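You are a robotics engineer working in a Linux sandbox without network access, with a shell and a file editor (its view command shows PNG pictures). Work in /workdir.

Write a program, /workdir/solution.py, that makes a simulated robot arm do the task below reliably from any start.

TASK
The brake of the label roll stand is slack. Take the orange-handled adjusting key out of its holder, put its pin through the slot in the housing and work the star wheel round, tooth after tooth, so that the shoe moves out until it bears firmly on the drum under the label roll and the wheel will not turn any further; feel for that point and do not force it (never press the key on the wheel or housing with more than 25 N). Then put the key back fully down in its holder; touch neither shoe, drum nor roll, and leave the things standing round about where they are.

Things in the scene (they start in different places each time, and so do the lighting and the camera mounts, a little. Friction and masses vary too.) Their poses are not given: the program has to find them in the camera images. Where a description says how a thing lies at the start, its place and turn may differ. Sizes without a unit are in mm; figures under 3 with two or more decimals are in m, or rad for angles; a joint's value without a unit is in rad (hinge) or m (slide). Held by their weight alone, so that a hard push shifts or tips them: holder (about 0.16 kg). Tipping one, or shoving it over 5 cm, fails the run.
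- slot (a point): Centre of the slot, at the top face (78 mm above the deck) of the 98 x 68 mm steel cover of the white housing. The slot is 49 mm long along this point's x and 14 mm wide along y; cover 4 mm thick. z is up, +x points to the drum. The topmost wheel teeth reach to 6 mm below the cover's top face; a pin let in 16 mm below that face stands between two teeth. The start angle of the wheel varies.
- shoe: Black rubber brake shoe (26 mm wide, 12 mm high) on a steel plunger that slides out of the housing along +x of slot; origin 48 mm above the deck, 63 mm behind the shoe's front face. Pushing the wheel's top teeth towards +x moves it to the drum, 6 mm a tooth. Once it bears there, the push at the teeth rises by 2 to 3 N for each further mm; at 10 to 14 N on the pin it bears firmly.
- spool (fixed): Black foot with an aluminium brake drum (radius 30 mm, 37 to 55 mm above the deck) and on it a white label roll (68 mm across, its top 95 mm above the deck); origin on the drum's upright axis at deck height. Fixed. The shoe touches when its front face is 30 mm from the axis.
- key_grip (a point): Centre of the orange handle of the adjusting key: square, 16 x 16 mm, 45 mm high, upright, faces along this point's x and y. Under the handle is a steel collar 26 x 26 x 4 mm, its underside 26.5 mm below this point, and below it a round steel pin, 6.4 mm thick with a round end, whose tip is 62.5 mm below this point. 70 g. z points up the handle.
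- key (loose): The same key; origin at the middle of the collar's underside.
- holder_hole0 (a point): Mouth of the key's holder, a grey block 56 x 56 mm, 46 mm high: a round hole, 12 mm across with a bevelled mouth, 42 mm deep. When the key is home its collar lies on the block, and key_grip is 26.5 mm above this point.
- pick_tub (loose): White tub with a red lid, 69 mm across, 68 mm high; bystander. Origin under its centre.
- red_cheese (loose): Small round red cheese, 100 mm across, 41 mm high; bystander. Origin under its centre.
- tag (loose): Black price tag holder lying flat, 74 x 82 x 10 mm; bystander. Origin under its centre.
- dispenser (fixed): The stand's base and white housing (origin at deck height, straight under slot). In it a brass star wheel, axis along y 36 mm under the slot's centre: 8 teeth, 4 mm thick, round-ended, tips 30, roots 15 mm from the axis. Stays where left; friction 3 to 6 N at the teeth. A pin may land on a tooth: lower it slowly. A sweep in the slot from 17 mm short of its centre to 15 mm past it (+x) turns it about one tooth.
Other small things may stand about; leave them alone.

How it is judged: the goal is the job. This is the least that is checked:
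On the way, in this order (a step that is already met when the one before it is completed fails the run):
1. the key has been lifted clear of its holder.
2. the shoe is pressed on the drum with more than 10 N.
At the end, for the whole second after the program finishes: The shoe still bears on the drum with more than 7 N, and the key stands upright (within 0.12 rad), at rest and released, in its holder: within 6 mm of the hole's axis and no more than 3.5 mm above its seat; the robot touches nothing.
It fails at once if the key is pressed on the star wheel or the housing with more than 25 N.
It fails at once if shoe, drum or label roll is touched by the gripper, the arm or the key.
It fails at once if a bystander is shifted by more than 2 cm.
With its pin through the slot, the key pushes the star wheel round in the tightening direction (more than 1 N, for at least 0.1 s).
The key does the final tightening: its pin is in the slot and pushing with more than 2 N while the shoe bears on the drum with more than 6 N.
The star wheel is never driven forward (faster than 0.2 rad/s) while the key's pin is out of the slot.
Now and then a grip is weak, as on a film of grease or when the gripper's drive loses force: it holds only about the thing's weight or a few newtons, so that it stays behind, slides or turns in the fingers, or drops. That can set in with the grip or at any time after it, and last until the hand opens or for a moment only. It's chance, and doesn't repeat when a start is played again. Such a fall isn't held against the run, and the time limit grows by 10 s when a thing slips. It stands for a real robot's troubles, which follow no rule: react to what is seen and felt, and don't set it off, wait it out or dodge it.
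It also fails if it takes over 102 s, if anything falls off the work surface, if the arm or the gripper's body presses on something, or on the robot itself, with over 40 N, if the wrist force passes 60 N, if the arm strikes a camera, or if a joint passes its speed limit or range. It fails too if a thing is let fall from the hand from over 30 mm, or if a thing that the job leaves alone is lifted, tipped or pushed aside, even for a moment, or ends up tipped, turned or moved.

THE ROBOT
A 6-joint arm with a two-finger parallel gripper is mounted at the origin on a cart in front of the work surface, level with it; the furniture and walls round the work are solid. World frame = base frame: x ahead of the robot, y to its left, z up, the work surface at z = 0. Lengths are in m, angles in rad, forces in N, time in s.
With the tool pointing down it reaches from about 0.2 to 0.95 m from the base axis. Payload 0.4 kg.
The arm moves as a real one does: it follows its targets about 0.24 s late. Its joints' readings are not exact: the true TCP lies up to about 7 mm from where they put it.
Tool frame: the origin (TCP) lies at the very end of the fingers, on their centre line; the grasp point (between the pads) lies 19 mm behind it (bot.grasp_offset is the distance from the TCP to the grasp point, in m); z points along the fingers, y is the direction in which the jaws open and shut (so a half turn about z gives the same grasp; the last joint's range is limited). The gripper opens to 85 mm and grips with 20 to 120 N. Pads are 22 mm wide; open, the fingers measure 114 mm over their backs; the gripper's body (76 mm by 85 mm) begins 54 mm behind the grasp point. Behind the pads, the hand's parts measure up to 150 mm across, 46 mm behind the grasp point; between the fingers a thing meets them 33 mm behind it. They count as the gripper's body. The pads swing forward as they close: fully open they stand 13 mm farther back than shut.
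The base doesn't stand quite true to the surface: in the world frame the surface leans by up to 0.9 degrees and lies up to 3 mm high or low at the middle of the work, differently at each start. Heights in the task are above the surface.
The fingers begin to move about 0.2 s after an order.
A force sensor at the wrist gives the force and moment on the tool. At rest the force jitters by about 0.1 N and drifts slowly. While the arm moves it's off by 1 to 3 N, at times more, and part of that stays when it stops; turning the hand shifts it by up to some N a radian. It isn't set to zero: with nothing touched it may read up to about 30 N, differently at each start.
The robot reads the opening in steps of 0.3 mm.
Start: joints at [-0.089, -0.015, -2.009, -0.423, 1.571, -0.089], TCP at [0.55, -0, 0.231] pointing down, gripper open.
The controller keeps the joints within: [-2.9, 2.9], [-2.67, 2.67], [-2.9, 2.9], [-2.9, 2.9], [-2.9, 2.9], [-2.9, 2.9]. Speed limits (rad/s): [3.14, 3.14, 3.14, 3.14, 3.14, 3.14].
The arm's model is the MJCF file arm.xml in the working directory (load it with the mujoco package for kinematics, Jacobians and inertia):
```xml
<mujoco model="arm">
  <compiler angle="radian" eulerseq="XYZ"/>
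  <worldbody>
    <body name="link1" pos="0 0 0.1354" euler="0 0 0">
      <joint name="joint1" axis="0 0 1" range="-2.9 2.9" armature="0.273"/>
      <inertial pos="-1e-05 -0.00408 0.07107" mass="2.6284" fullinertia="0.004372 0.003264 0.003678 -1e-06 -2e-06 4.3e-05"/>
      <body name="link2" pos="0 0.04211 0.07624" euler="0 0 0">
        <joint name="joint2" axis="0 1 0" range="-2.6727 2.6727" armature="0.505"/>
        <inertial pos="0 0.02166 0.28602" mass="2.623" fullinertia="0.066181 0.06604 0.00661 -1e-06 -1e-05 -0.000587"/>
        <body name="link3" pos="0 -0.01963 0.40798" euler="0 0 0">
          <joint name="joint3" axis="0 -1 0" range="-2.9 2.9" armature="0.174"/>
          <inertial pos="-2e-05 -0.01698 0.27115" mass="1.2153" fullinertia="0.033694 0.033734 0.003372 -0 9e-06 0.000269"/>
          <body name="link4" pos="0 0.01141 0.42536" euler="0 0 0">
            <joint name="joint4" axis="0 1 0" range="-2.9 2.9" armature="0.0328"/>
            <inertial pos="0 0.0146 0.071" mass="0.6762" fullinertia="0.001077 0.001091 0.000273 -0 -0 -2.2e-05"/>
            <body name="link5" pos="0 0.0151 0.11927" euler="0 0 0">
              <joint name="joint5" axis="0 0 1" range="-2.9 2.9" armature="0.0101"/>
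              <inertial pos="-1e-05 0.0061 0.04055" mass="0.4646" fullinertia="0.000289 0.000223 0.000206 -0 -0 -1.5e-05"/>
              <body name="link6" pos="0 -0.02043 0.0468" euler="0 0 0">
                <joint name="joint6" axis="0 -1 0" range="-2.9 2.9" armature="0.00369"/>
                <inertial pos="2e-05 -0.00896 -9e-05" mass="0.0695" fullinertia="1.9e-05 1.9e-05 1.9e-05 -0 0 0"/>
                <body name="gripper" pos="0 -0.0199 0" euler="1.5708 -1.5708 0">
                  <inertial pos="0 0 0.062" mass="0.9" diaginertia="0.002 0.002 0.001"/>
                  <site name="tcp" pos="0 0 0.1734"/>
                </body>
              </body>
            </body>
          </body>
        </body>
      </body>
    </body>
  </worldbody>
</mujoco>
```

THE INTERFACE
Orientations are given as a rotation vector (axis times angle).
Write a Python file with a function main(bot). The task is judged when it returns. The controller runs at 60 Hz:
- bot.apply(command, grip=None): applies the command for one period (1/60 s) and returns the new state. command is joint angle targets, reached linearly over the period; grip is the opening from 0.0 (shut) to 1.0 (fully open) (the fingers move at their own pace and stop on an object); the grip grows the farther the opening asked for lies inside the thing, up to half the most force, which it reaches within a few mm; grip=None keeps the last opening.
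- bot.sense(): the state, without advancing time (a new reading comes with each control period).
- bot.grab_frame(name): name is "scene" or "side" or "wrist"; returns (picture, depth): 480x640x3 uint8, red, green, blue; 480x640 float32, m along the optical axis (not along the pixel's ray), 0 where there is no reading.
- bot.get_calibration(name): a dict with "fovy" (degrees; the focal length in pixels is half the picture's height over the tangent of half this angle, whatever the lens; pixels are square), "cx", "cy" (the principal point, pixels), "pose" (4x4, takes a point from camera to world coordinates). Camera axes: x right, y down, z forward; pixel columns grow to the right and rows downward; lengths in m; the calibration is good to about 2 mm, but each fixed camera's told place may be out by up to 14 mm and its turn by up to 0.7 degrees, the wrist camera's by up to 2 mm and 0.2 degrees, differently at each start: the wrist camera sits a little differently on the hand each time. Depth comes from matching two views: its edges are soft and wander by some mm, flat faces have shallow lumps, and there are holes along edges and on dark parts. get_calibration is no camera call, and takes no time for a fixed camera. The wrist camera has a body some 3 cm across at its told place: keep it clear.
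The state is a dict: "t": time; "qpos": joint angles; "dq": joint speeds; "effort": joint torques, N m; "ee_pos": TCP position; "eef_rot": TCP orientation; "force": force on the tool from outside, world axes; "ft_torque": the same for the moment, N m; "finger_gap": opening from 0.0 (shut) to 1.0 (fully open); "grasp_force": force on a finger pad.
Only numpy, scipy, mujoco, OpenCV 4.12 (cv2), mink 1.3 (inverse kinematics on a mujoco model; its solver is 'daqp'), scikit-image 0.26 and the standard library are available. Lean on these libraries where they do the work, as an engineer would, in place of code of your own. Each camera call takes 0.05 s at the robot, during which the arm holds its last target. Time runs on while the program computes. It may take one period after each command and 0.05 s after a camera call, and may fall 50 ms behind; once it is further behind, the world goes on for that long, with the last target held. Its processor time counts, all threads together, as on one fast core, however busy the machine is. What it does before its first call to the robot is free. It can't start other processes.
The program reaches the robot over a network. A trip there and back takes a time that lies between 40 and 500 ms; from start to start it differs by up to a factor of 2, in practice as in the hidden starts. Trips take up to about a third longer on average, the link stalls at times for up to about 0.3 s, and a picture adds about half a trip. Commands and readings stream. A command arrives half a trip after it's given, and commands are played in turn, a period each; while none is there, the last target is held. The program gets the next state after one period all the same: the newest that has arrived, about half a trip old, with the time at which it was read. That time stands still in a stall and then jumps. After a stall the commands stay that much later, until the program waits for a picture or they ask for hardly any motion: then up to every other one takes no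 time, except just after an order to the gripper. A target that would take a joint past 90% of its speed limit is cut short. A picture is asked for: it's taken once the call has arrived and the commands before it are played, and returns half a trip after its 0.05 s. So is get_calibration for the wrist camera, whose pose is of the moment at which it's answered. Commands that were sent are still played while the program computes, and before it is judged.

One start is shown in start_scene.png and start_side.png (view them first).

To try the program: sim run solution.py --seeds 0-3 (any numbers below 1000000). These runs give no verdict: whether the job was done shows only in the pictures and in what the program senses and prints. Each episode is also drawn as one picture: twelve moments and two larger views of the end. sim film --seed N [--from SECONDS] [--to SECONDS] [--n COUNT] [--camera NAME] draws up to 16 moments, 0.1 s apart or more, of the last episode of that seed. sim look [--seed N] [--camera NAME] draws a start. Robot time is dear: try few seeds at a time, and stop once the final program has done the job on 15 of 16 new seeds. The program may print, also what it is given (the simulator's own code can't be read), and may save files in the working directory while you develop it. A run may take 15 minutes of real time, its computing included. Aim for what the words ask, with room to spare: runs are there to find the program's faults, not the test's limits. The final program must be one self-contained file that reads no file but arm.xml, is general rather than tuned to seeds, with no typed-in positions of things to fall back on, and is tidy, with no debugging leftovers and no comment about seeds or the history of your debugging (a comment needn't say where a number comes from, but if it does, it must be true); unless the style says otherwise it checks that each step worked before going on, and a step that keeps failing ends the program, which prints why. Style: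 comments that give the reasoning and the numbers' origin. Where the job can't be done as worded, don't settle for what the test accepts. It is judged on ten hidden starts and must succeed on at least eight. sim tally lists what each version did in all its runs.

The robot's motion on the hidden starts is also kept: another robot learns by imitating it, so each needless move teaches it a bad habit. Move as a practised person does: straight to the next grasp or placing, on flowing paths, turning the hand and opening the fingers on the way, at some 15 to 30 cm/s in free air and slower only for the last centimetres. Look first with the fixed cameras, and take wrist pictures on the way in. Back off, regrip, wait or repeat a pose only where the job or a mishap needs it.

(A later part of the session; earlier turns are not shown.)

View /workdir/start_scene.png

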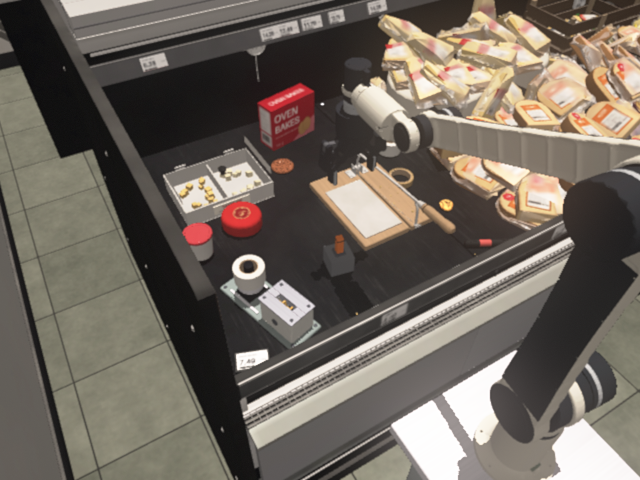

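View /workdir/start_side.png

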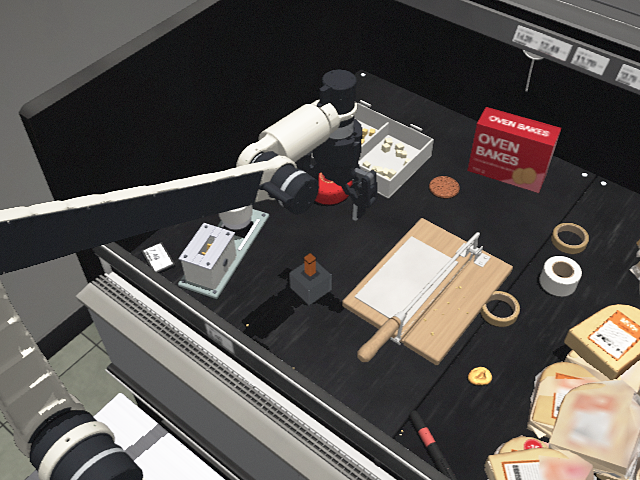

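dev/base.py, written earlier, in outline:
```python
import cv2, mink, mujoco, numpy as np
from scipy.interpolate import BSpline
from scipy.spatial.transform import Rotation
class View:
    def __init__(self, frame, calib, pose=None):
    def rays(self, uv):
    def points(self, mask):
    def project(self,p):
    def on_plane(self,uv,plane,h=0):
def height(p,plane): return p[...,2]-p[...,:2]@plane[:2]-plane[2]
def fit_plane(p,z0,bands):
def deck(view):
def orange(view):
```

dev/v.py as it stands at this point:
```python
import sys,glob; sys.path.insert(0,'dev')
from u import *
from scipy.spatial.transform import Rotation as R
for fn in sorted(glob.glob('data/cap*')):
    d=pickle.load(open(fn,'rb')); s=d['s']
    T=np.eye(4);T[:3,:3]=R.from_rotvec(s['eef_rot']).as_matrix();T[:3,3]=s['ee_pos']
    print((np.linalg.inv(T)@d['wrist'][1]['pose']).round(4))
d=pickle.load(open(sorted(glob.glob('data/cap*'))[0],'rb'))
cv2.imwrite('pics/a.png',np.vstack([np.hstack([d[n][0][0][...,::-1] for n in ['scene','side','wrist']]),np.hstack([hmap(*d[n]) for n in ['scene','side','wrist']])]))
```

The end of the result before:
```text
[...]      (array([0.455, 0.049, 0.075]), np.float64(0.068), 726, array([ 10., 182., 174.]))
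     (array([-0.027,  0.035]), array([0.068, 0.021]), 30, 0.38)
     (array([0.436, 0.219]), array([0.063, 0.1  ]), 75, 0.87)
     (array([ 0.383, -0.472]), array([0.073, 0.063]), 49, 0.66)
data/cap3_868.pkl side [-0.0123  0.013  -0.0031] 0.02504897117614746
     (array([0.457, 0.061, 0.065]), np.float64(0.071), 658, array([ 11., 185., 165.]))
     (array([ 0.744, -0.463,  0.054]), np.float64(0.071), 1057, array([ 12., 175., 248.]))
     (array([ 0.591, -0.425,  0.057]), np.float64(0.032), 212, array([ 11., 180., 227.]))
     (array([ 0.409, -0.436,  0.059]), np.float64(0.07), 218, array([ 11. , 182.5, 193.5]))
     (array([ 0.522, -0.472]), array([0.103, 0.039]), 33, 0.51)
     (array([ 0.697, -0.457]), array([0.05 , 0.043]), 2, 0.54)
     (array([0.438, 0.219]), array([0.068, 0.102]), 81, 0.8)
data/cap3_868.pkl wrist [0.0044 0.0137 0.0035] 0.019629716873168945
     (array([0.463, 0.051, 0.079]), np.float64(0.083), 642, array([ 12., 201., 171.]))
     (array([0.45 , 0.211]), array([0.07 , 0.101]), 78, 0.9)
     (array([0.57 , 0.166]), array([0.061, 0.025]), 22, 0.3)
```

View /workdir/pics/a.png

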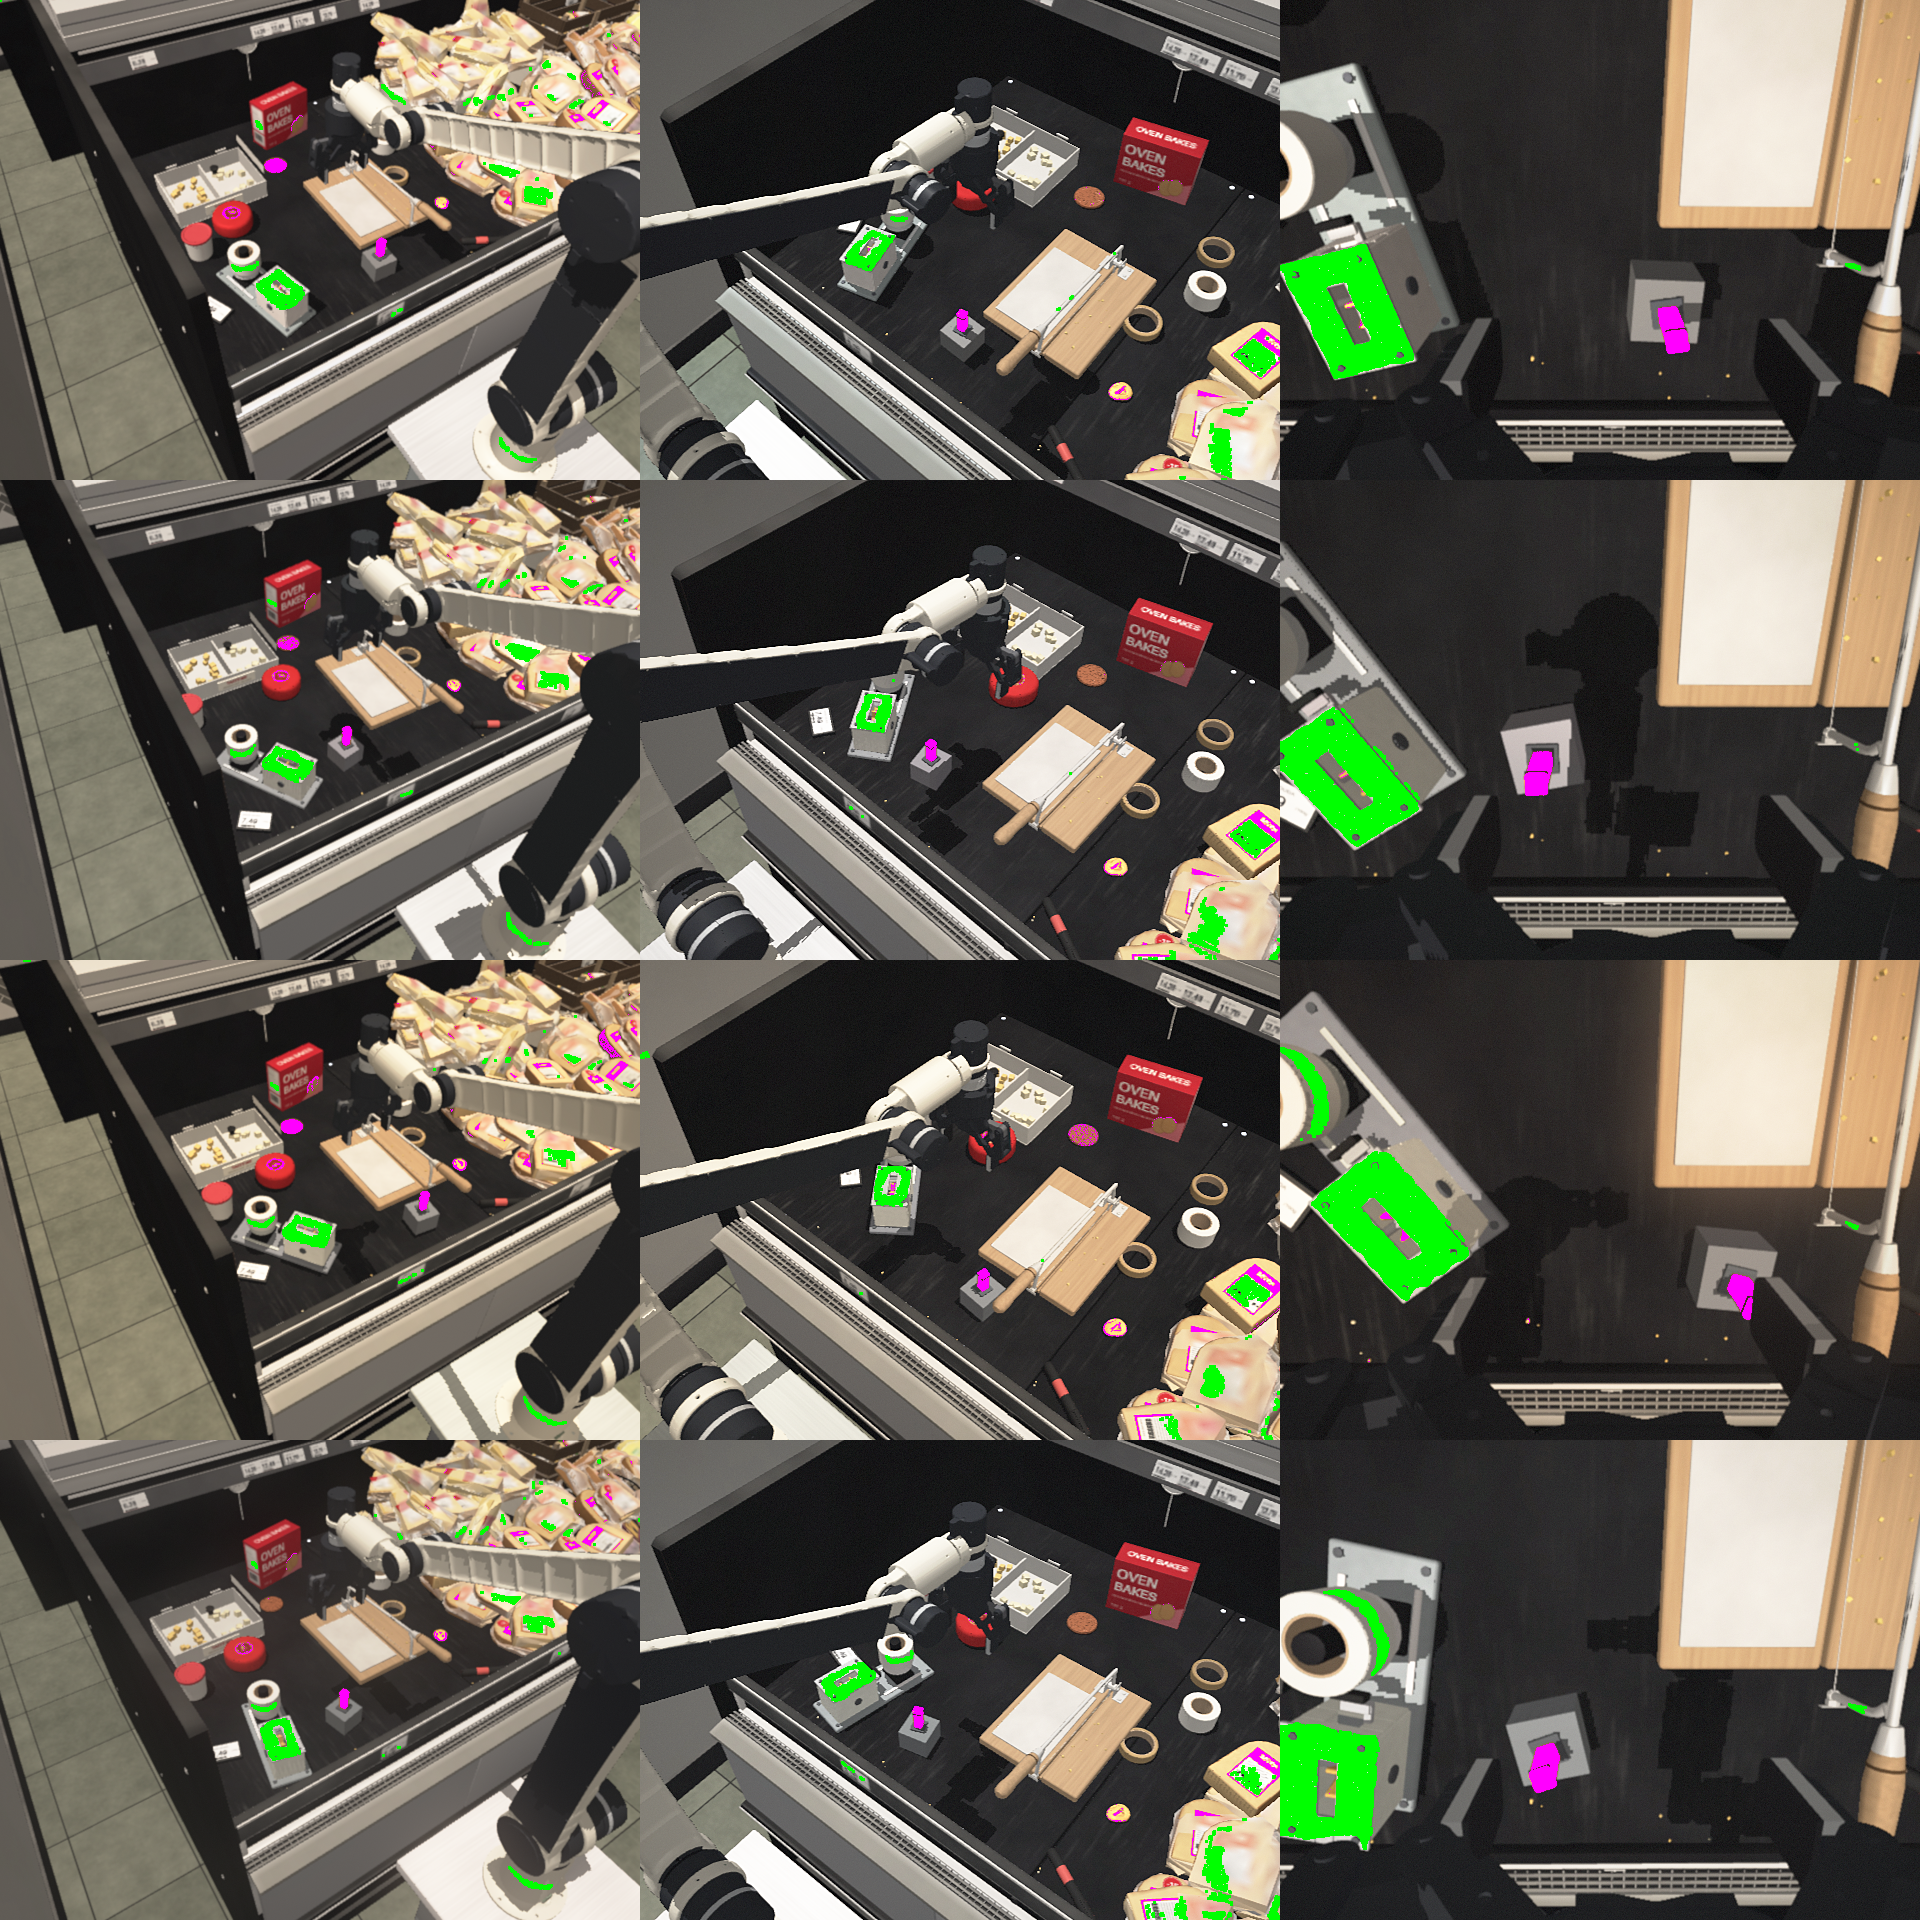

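```bash
cd /workdir; cat > dev/rec.py <<'E'
import pickle, os, numpy as np, traceback
class Rec:
    """Development wrapper: records all traffic with the robot."""
    def __init__(s,bot): s.b=bot; s.grasp_offset=bot.grasp_offset; s.log=[]; s.frames=[]; s.cal={}; s.extra={}
    def apply(s,q,grip=None):
        st=s.b.apply(q,grip); s.log.append((np.array(q),grip,st)); return st
    def sense(s): return s.b.sense()
    def get_calibration(s,n):
        c=s.b.get_calibration(n); s.cal[n]=(c,s.b.sense()); return c
    def grab_frame(s,n):
        f=s.b.grab_frame(n); s.frames.append((n,f,s.b.sense(),len(s.log))); return f
def record(fn,bot):
    r=Rec(bot)
    try: fn(r)
    except Exception: traceback.print_exc(file=__import__('sys').stdout)
    finally:
        tag='%04d'%(int(abs(bot.get_calibration('scene')['pose'][0,3])*1e6)%10000)
        print('tag',tag)
        pickle.dump(dict(log=r.log,frames=r.frames,cal=r.cal,extra=r.extra),open('data/run_%s.pkl'%tag,'wb'))
E
cat > dev/explore.py <<'E'
import sys; sys.path.insert(0,'/workdir/dev')
from base import *
from rec import record
model=mujoco.MjModel.from_xml_path('arm.xml'); cfg=mink.Configuration(model)
task=mink.FrameTask('tcp','site',1,1)
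def down(yaw): return Rotation.from_euler('z',yaw)*Rotation.from_euler('x',np.pi)
def T(s):
    M=np.eye(4);M[:3,:3]=Rotation.from_rotvec(s['eef_rot']).as_matrix();M[:3,3]=s['ee_pos'];return M
def run(bot):
    s=bot.sense(); cfg.update(s['qpos'])
    S=dict(p=s['ee_pos'].copy(),r=Rotation.from_rotvec(s['eef_rot']),g=1.)
    def step(p,r):
        task.set_target(mink.SE3.from_rotation_and_translation(mink.SO3.from_matrix(r.as_matrix()),p))
        for _ in range(2): cfg.integrate_inplace(mink.solve_ik(cfg,[task],1,'daqp',1e-8),1)
        S['p'],S['r']=p,r
        return bot.apply(cfg.q.copy(),S['g'])
    def move(p,r,Tm):
        p0,r0=S['p'],S['r']; w=(r*r0.inv()).as_rotvec(); n=int(Tm*60)
        for i in range(1,n+1):
            u=i/n;u=u**3*(10-15*u+6*u*u); step(p0+(np.array(p)-p0)*u,Rotation.from_rotvec(w*u)*r0)
    def hold(t):
        for _ in range(int(t*60)): step(S['p'],S['r'])
    v=View(bot.grab_frame('side'),bot.get_calibration('side')); bot.grab_frame('scene'); bot.get_calibration('scene')
    pl,keys,covers,_=coarse(v)
    key=[k[0] for k in keys if k[0][1]>-.25 and k[1]>.05][0]; c=[c for c in covers if c[0][1]>0][0]
    syaw=np.radians(c[2] if c[1][0]>c[1][1] else c[2]-90); print(key,c)
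    cw=bot.get_calibration('wrist'); mount=np.linalg.inv(T(bot.sense()))@cw['pose']
    def look(): 
        f=bot.grab_frame('wrist'); return View(f,cw,T(bot.sense())@mount)
    yaw=syaw-np.pi/2
    S['g']=.55
    move([key[0],key[1],.15],down(yaw),1.6); hold(.6); v=look(); pl=deck(v)
    p=v.points(orange(v)); p=p[np.linalg.norm(p[:,:2]-key[:2],axis=1)<.04]; h=height(p,pl); print(np.percentile(h,[5,50,90,99]))
    q=v.on_plane(v.project(p[h>.091]),pl,.095); r=cv2.minAreaRect(q[:,:2].astype(np.float32)); print(r,pl)
    ky=np.radians(r[2]); ky=yaw+(ky-yaw+np.pi/4)%(np.pi/2)-np.pi/4
    z=pl@[*r[0],1]
    move([*r[0],z+.115],down(ky),.8); hold(.6); look()
    g=np.r_[r[0],z+.054]; move(g,down(ky),1.); hold(.6); look(); S['g']=0; hold(1.5); look()
    move(g+[0,0,.11],down(ky),1.); hold(.8); look()
    move([*c[0],z+.078+.043+.025],down(yaw),1.2); hold(1.); look(); bot.grab_frame('side')
    # slow free-air moves to see lag and force errors
    p0=S['p'].copy(); ex=np.array([np.cos(syaw),np.sin(syaw),0])
    move(p0+ex*.02,S['r'],2); hold(.7); move(p0+ex*.02+[0,0,.016],S['r'],.5);move(p0+[0,0,.016],S['r'],.5); move(p0,S['r'],1); hold(.7)
    move(g+[0,0,.11],down(ky),1.2); move(g+[0,0,.04],down(ky),.8); move(g,down(ky),2); hold(.7); S['g']=.55; hold(1); move(g+[0,0,.08],down(ky),1); hold(.6); look()
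def main(bot): record(run,bot)
E
sim run dev/explore.py --seeds 1,3
```

```text
seed 1: ran (30.34 s, 0.38 s of it while the program computed)
  peaks (forces smoothed over 0.04 s; joint_speed as a share of its limit): {'wrist_N': 2.1, 'joint_speed': 0.59}
  printed:
    [ 0.455 -0.11   0.068] (array([0.509, 0.145]), array([0.102, 0.063]), 34, 0.82)
    [0.05833599 0.09116248 0.09532498 0.09622867]
    ((0.4570479989051819, -0.10556991398334503), (0.015866992995142937, 0.015641115605831146), 76.94692993164062) [-0.00627754  0.0013045   0.00782638]
    tag 4880
seed 3: ran (28.25 s, 0.19 s of it while the program computed)
  peaks (forces smoothed over 0.04 s; joint_speed as a share of its limit): {'wrist_N': 3.18, 'joint_speed': 0.41}
  printed:
    [0.494 0.054 0.068] (array([0.483, 0.189]), array([0.089, 0.066]), 29, 0.5)
    [0.05521724 0.09090128 0.09519806 0.09602739]
    ((0.490108460187912, 0.05355054885149002), (0.015926100313663483, 0.016133978962898254), 8.720002174377441) [ 0.02148977  0.00852446 -0.01080923]
    tag 4377
seed 1 drawn, picture: /workdir/pics/film_6_1.png
seed 3 drawn, picture: /workdir/pics/film_6_3.png
2 run
```

```bash
cd /workdir; cat > dev/frames.py <<'E'
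import sys,pickle,cv2,numpy as np
d=pickle.load(open('data/run_%s.pkl'%sys.argv[1],'rb'))
ims=[]
for i,(n,f,s,k) in enumerate(d['frames']):
    if n!='wrist' and len(sys.argv)<3: continue
    im=f[0][...,::-1].copy(); cv2.putText(im,'%d t=%.1f'%(i,s['t']),(5,20),0,.7,(0,255,255),2); ims.append(im)
while len(ims)%3: ims.append(ims[0]*0)
cv2.imwrite('pics/a.png',np.vstack([np.hstack(ims[i:i+3]) for i in range(0,len(ims),3)]))
E
python dev/frames.py 4880; python -c "import matplotlib; print(matplotlib.__version__)"
```

View /workdir/pics/a.png

View /workdir/pics/film_6_1.png

```text
Traceback (most recent call last):
  File "<string>", line 1, in <module>
    import matplotlib; print(matplotlib.__version__)
    ^^^^^^^^^^^^^^^^^
ModuleNotFoundError: No module named 'matplotlib'
```

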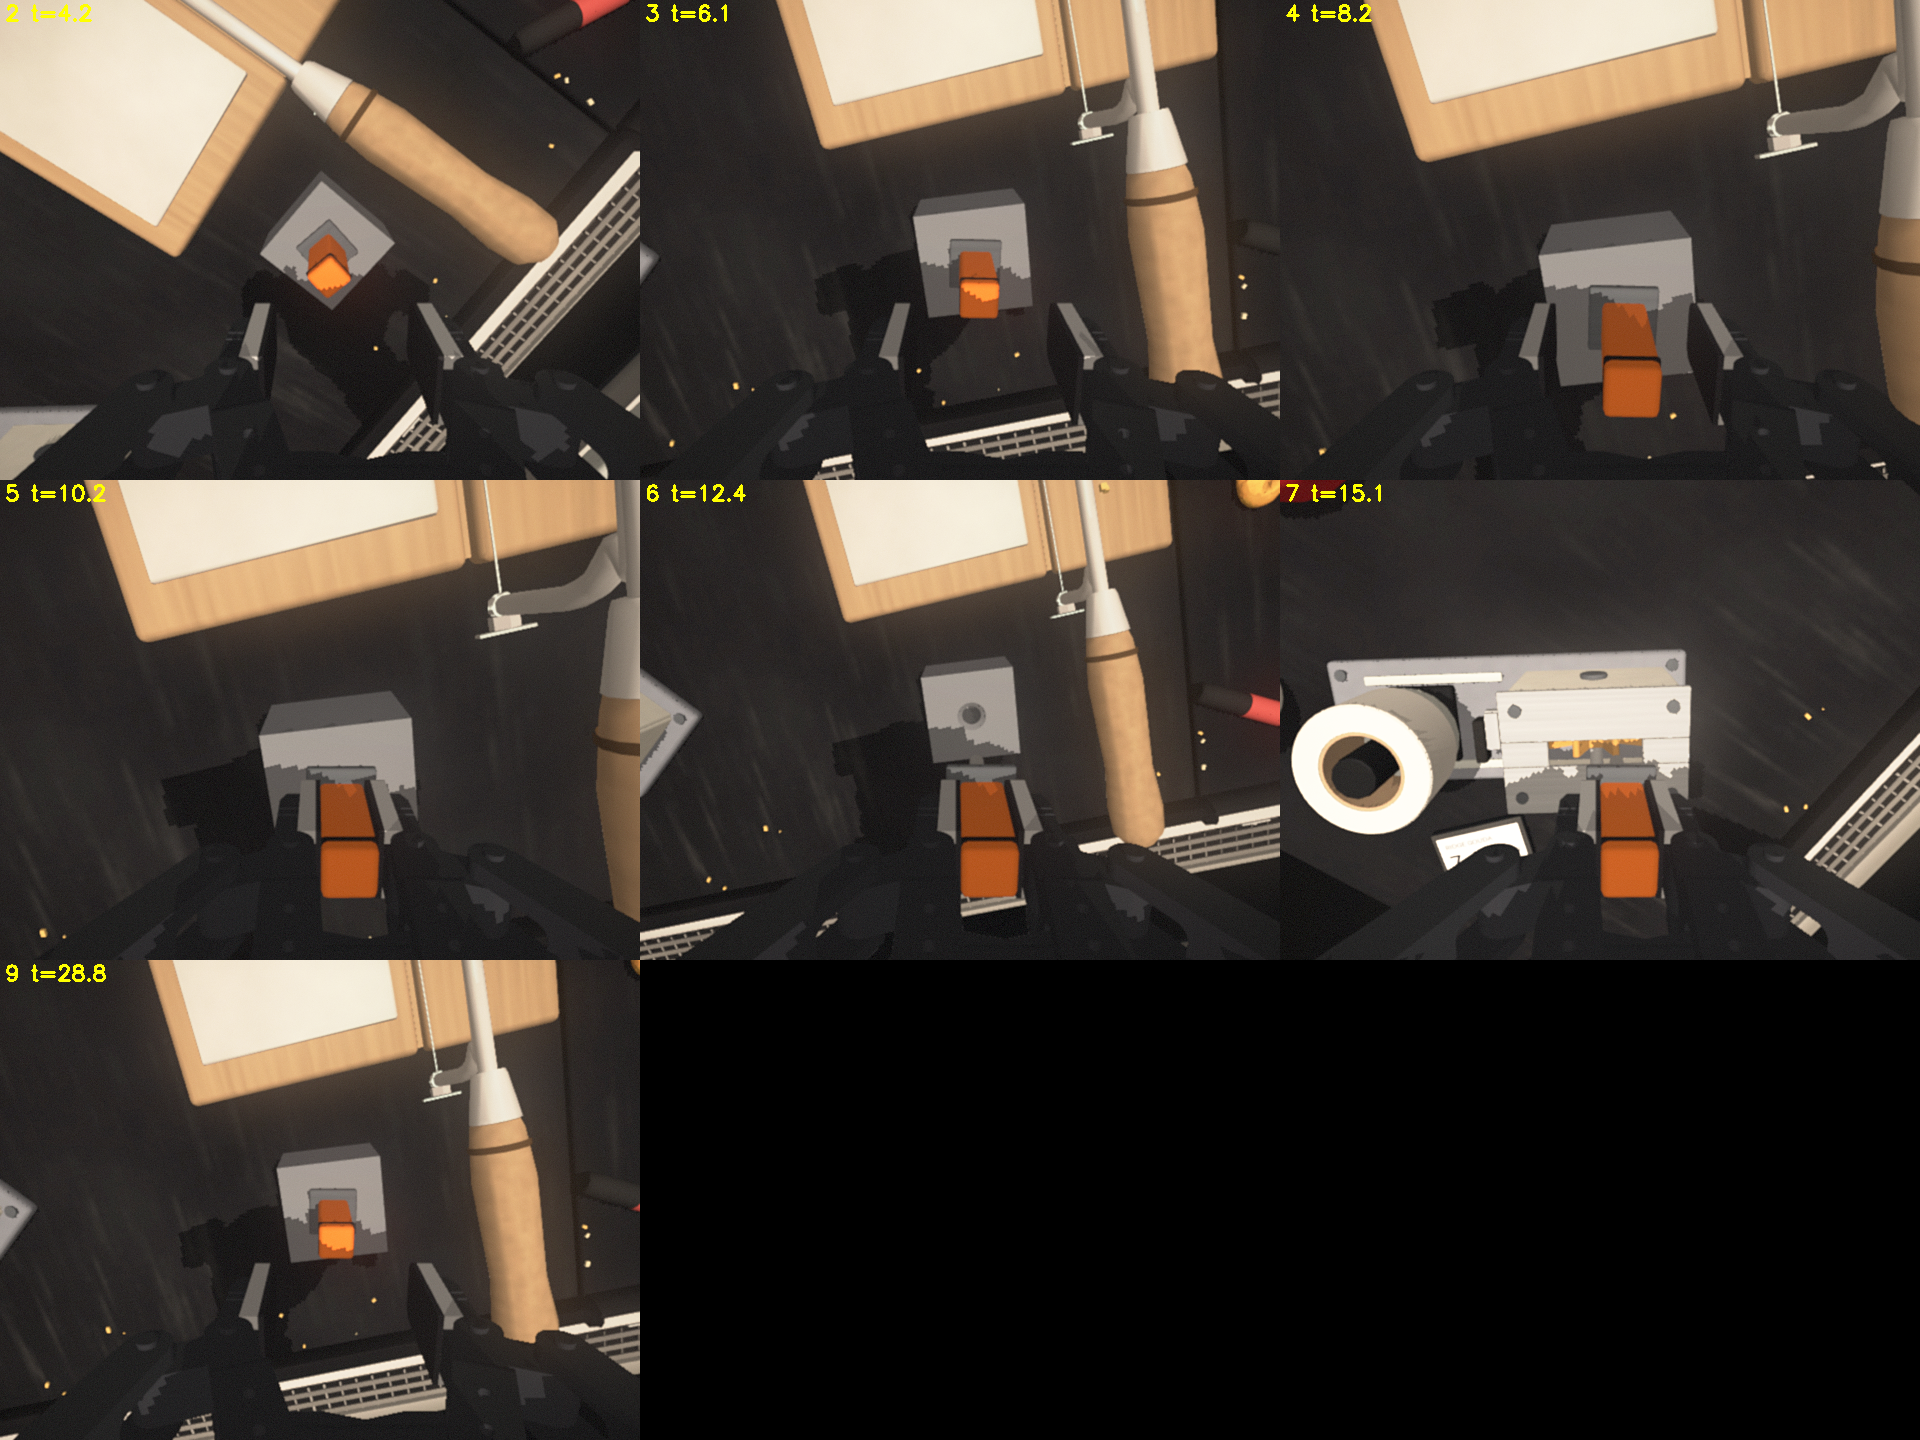

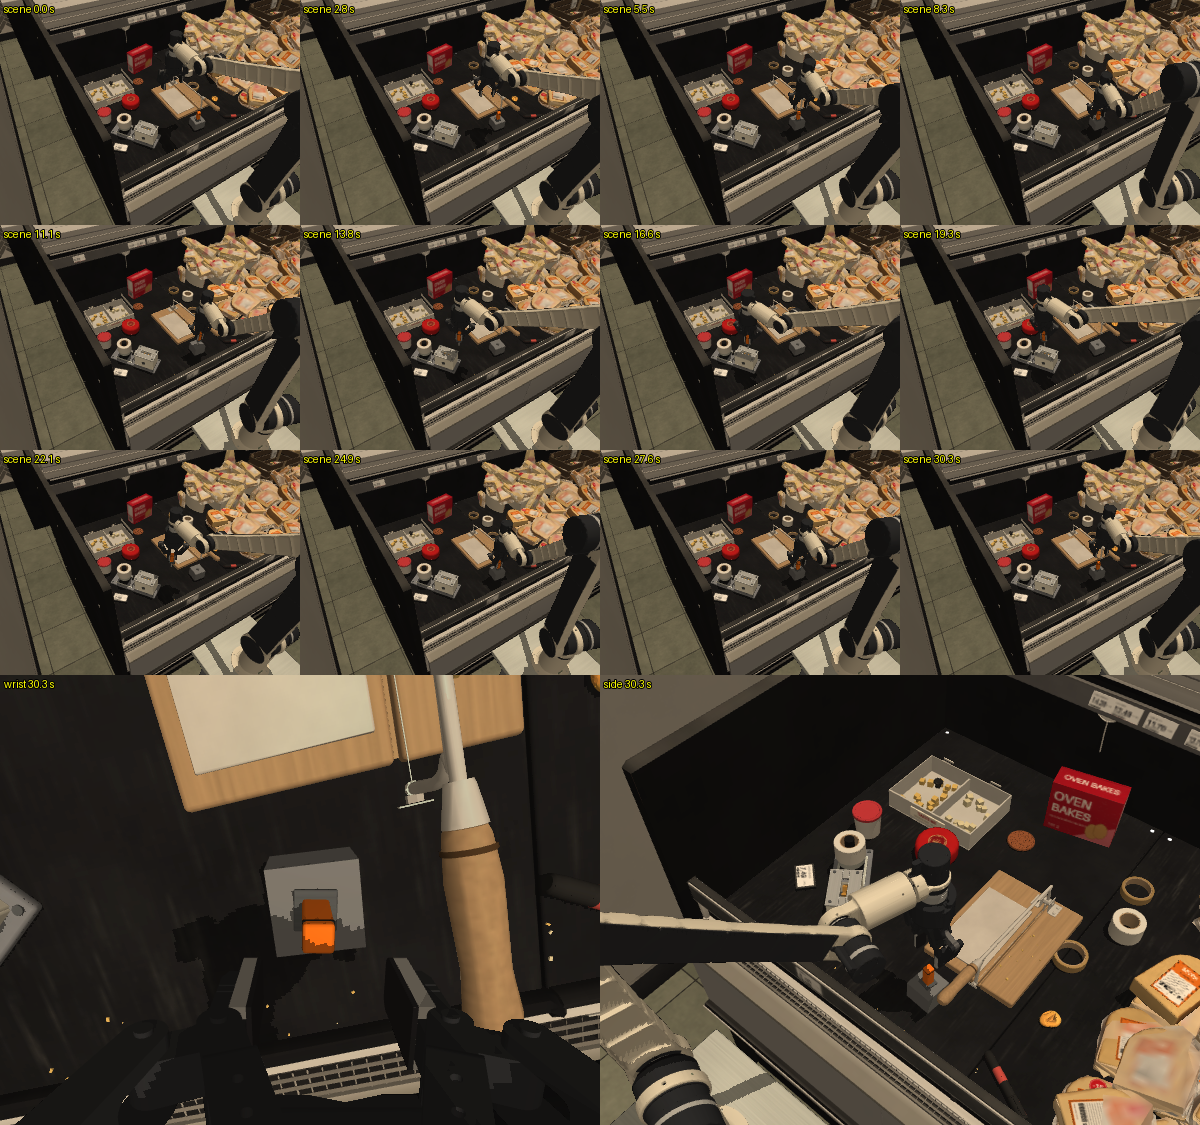

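```bash
cd /workdir; cat > dev/plot.py <<'E'
import cv2,numpy as np,pickle,mujoco
from scipy.spatial.transform import Rotation
COL=[(0,0,220),(0,150,0),(220,0,0),(0,0,0),(200,0,200),(0,160,200)]
def panel(t,Y,title,W=1800,H=260,lim=None):
    Y=np.asarray(Y).reshape(len(t),-1); im=np.full((H,W,3),255,np.uint8)
    lo,hi=lim or (Y.min(),Y.max()+1e-9)
    X=lambda x:60+(x-t[0])/(t[-1]-t[0])*(W-70); V=lambda y:H-20-(y-lo)/(hi-lo)*(H-40)
    st=10**np.floor(np.log10((hi-lo)/3)); st*= 1 if (hi-lo)/st<10 else (2 if (hi-lo)/st<18 else 5)
    for y in np.arange(np.ceil(lo/st)*st,hi,st): cv2.line(im,(60,int(V(y))),(W,int(V(y))),(220,)*3); cv2.putText(im,'%.3g'%y,(2,int(V(y))+4),0,.4,0)
    for x in np.arange(np.ceil(t[0]),t[-1]): cv2.line(im,(int(X(x)),0),(int(X(x)),H),(220,)*3); cv2.putText(im,'%d'%x,(int(X(x)),H-4),0,.4,0)
    for i in range(Y.shape[1]): cv2.polylines(im,[np.c_[X(t),V(Y[:,i])].astype(np.int32)],False,COL[i],1,cv2.LINE_AA)
    cv2.putText(im,title,(70,14),0,.5,0); return im
m=mujoco.MjModel.from_xml_path('arm.xml'); D=mujoco.MjData(m)
def fk(q): D.qpos[:]=q; mujoco.mj_kinematics(m,D); return D.site_xpos[0].copy()
def load(tag):
    d=pickle.load(open('data/run_%s.pkl'%tag,'rb')); L=d['log']
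    a={k:np.array([l[2][k] for l in L]) for k in L[0][2]}; a['q']=np.array([l[0] for l in L]); a['cmd']=np.array([fk(q) for q in a['q']]); return d,a
E
cat > dev/p1.py <<'E'
import sys; sys.path.insert(0,'dev')
from plot import *
from base import *
d,a=load('4880'); t=a['t']
cv2.imwrite('pics/b.png',np.vstack([panel(t,(a['ee_pos']-a['cmd'])*1e3,'err',lim=(-6,6)),panel(t,(a['qpos']-a['q'])*1e3,'qerr',lim=(-8,8)),panel(t,a['force']-a['force'][0],'F'),panel(t,a['ft_torque']-a['ft_torque'][0],'M'),panel(t,np.c_[a['finger_gap']*85,a['grasp_force']],'gap'),panel(t,a['cmd']-a['cmd'][0],'cmd')]))
ims=[]
for tag in ['4880','4377']:
    d,a=load(tag); f=d['frames'][7][1]
    z=cv2.applyColorMap((np.clip((f[1]-.11)/.16,0,1)*255).astype(np.uint8),cv2.COLORMAP_TURBO)
    ims.append(np.hstack([cv2.resize(x[180:440,130:460],None,fx=3,fy=3,interpolation=cv2.INTER_CUBIC) for x in (f[0][...,::-1],z)]))
    print(a['finger_gap'].min()*85)
cv2.imwrite('pics/a.png',np.vstack(ims))
E
python dev/p1.py
```

View /workdir/pics/a.png

View /workdir/pics/b.png

```text
15.160655737704916
15.160655737704916
```

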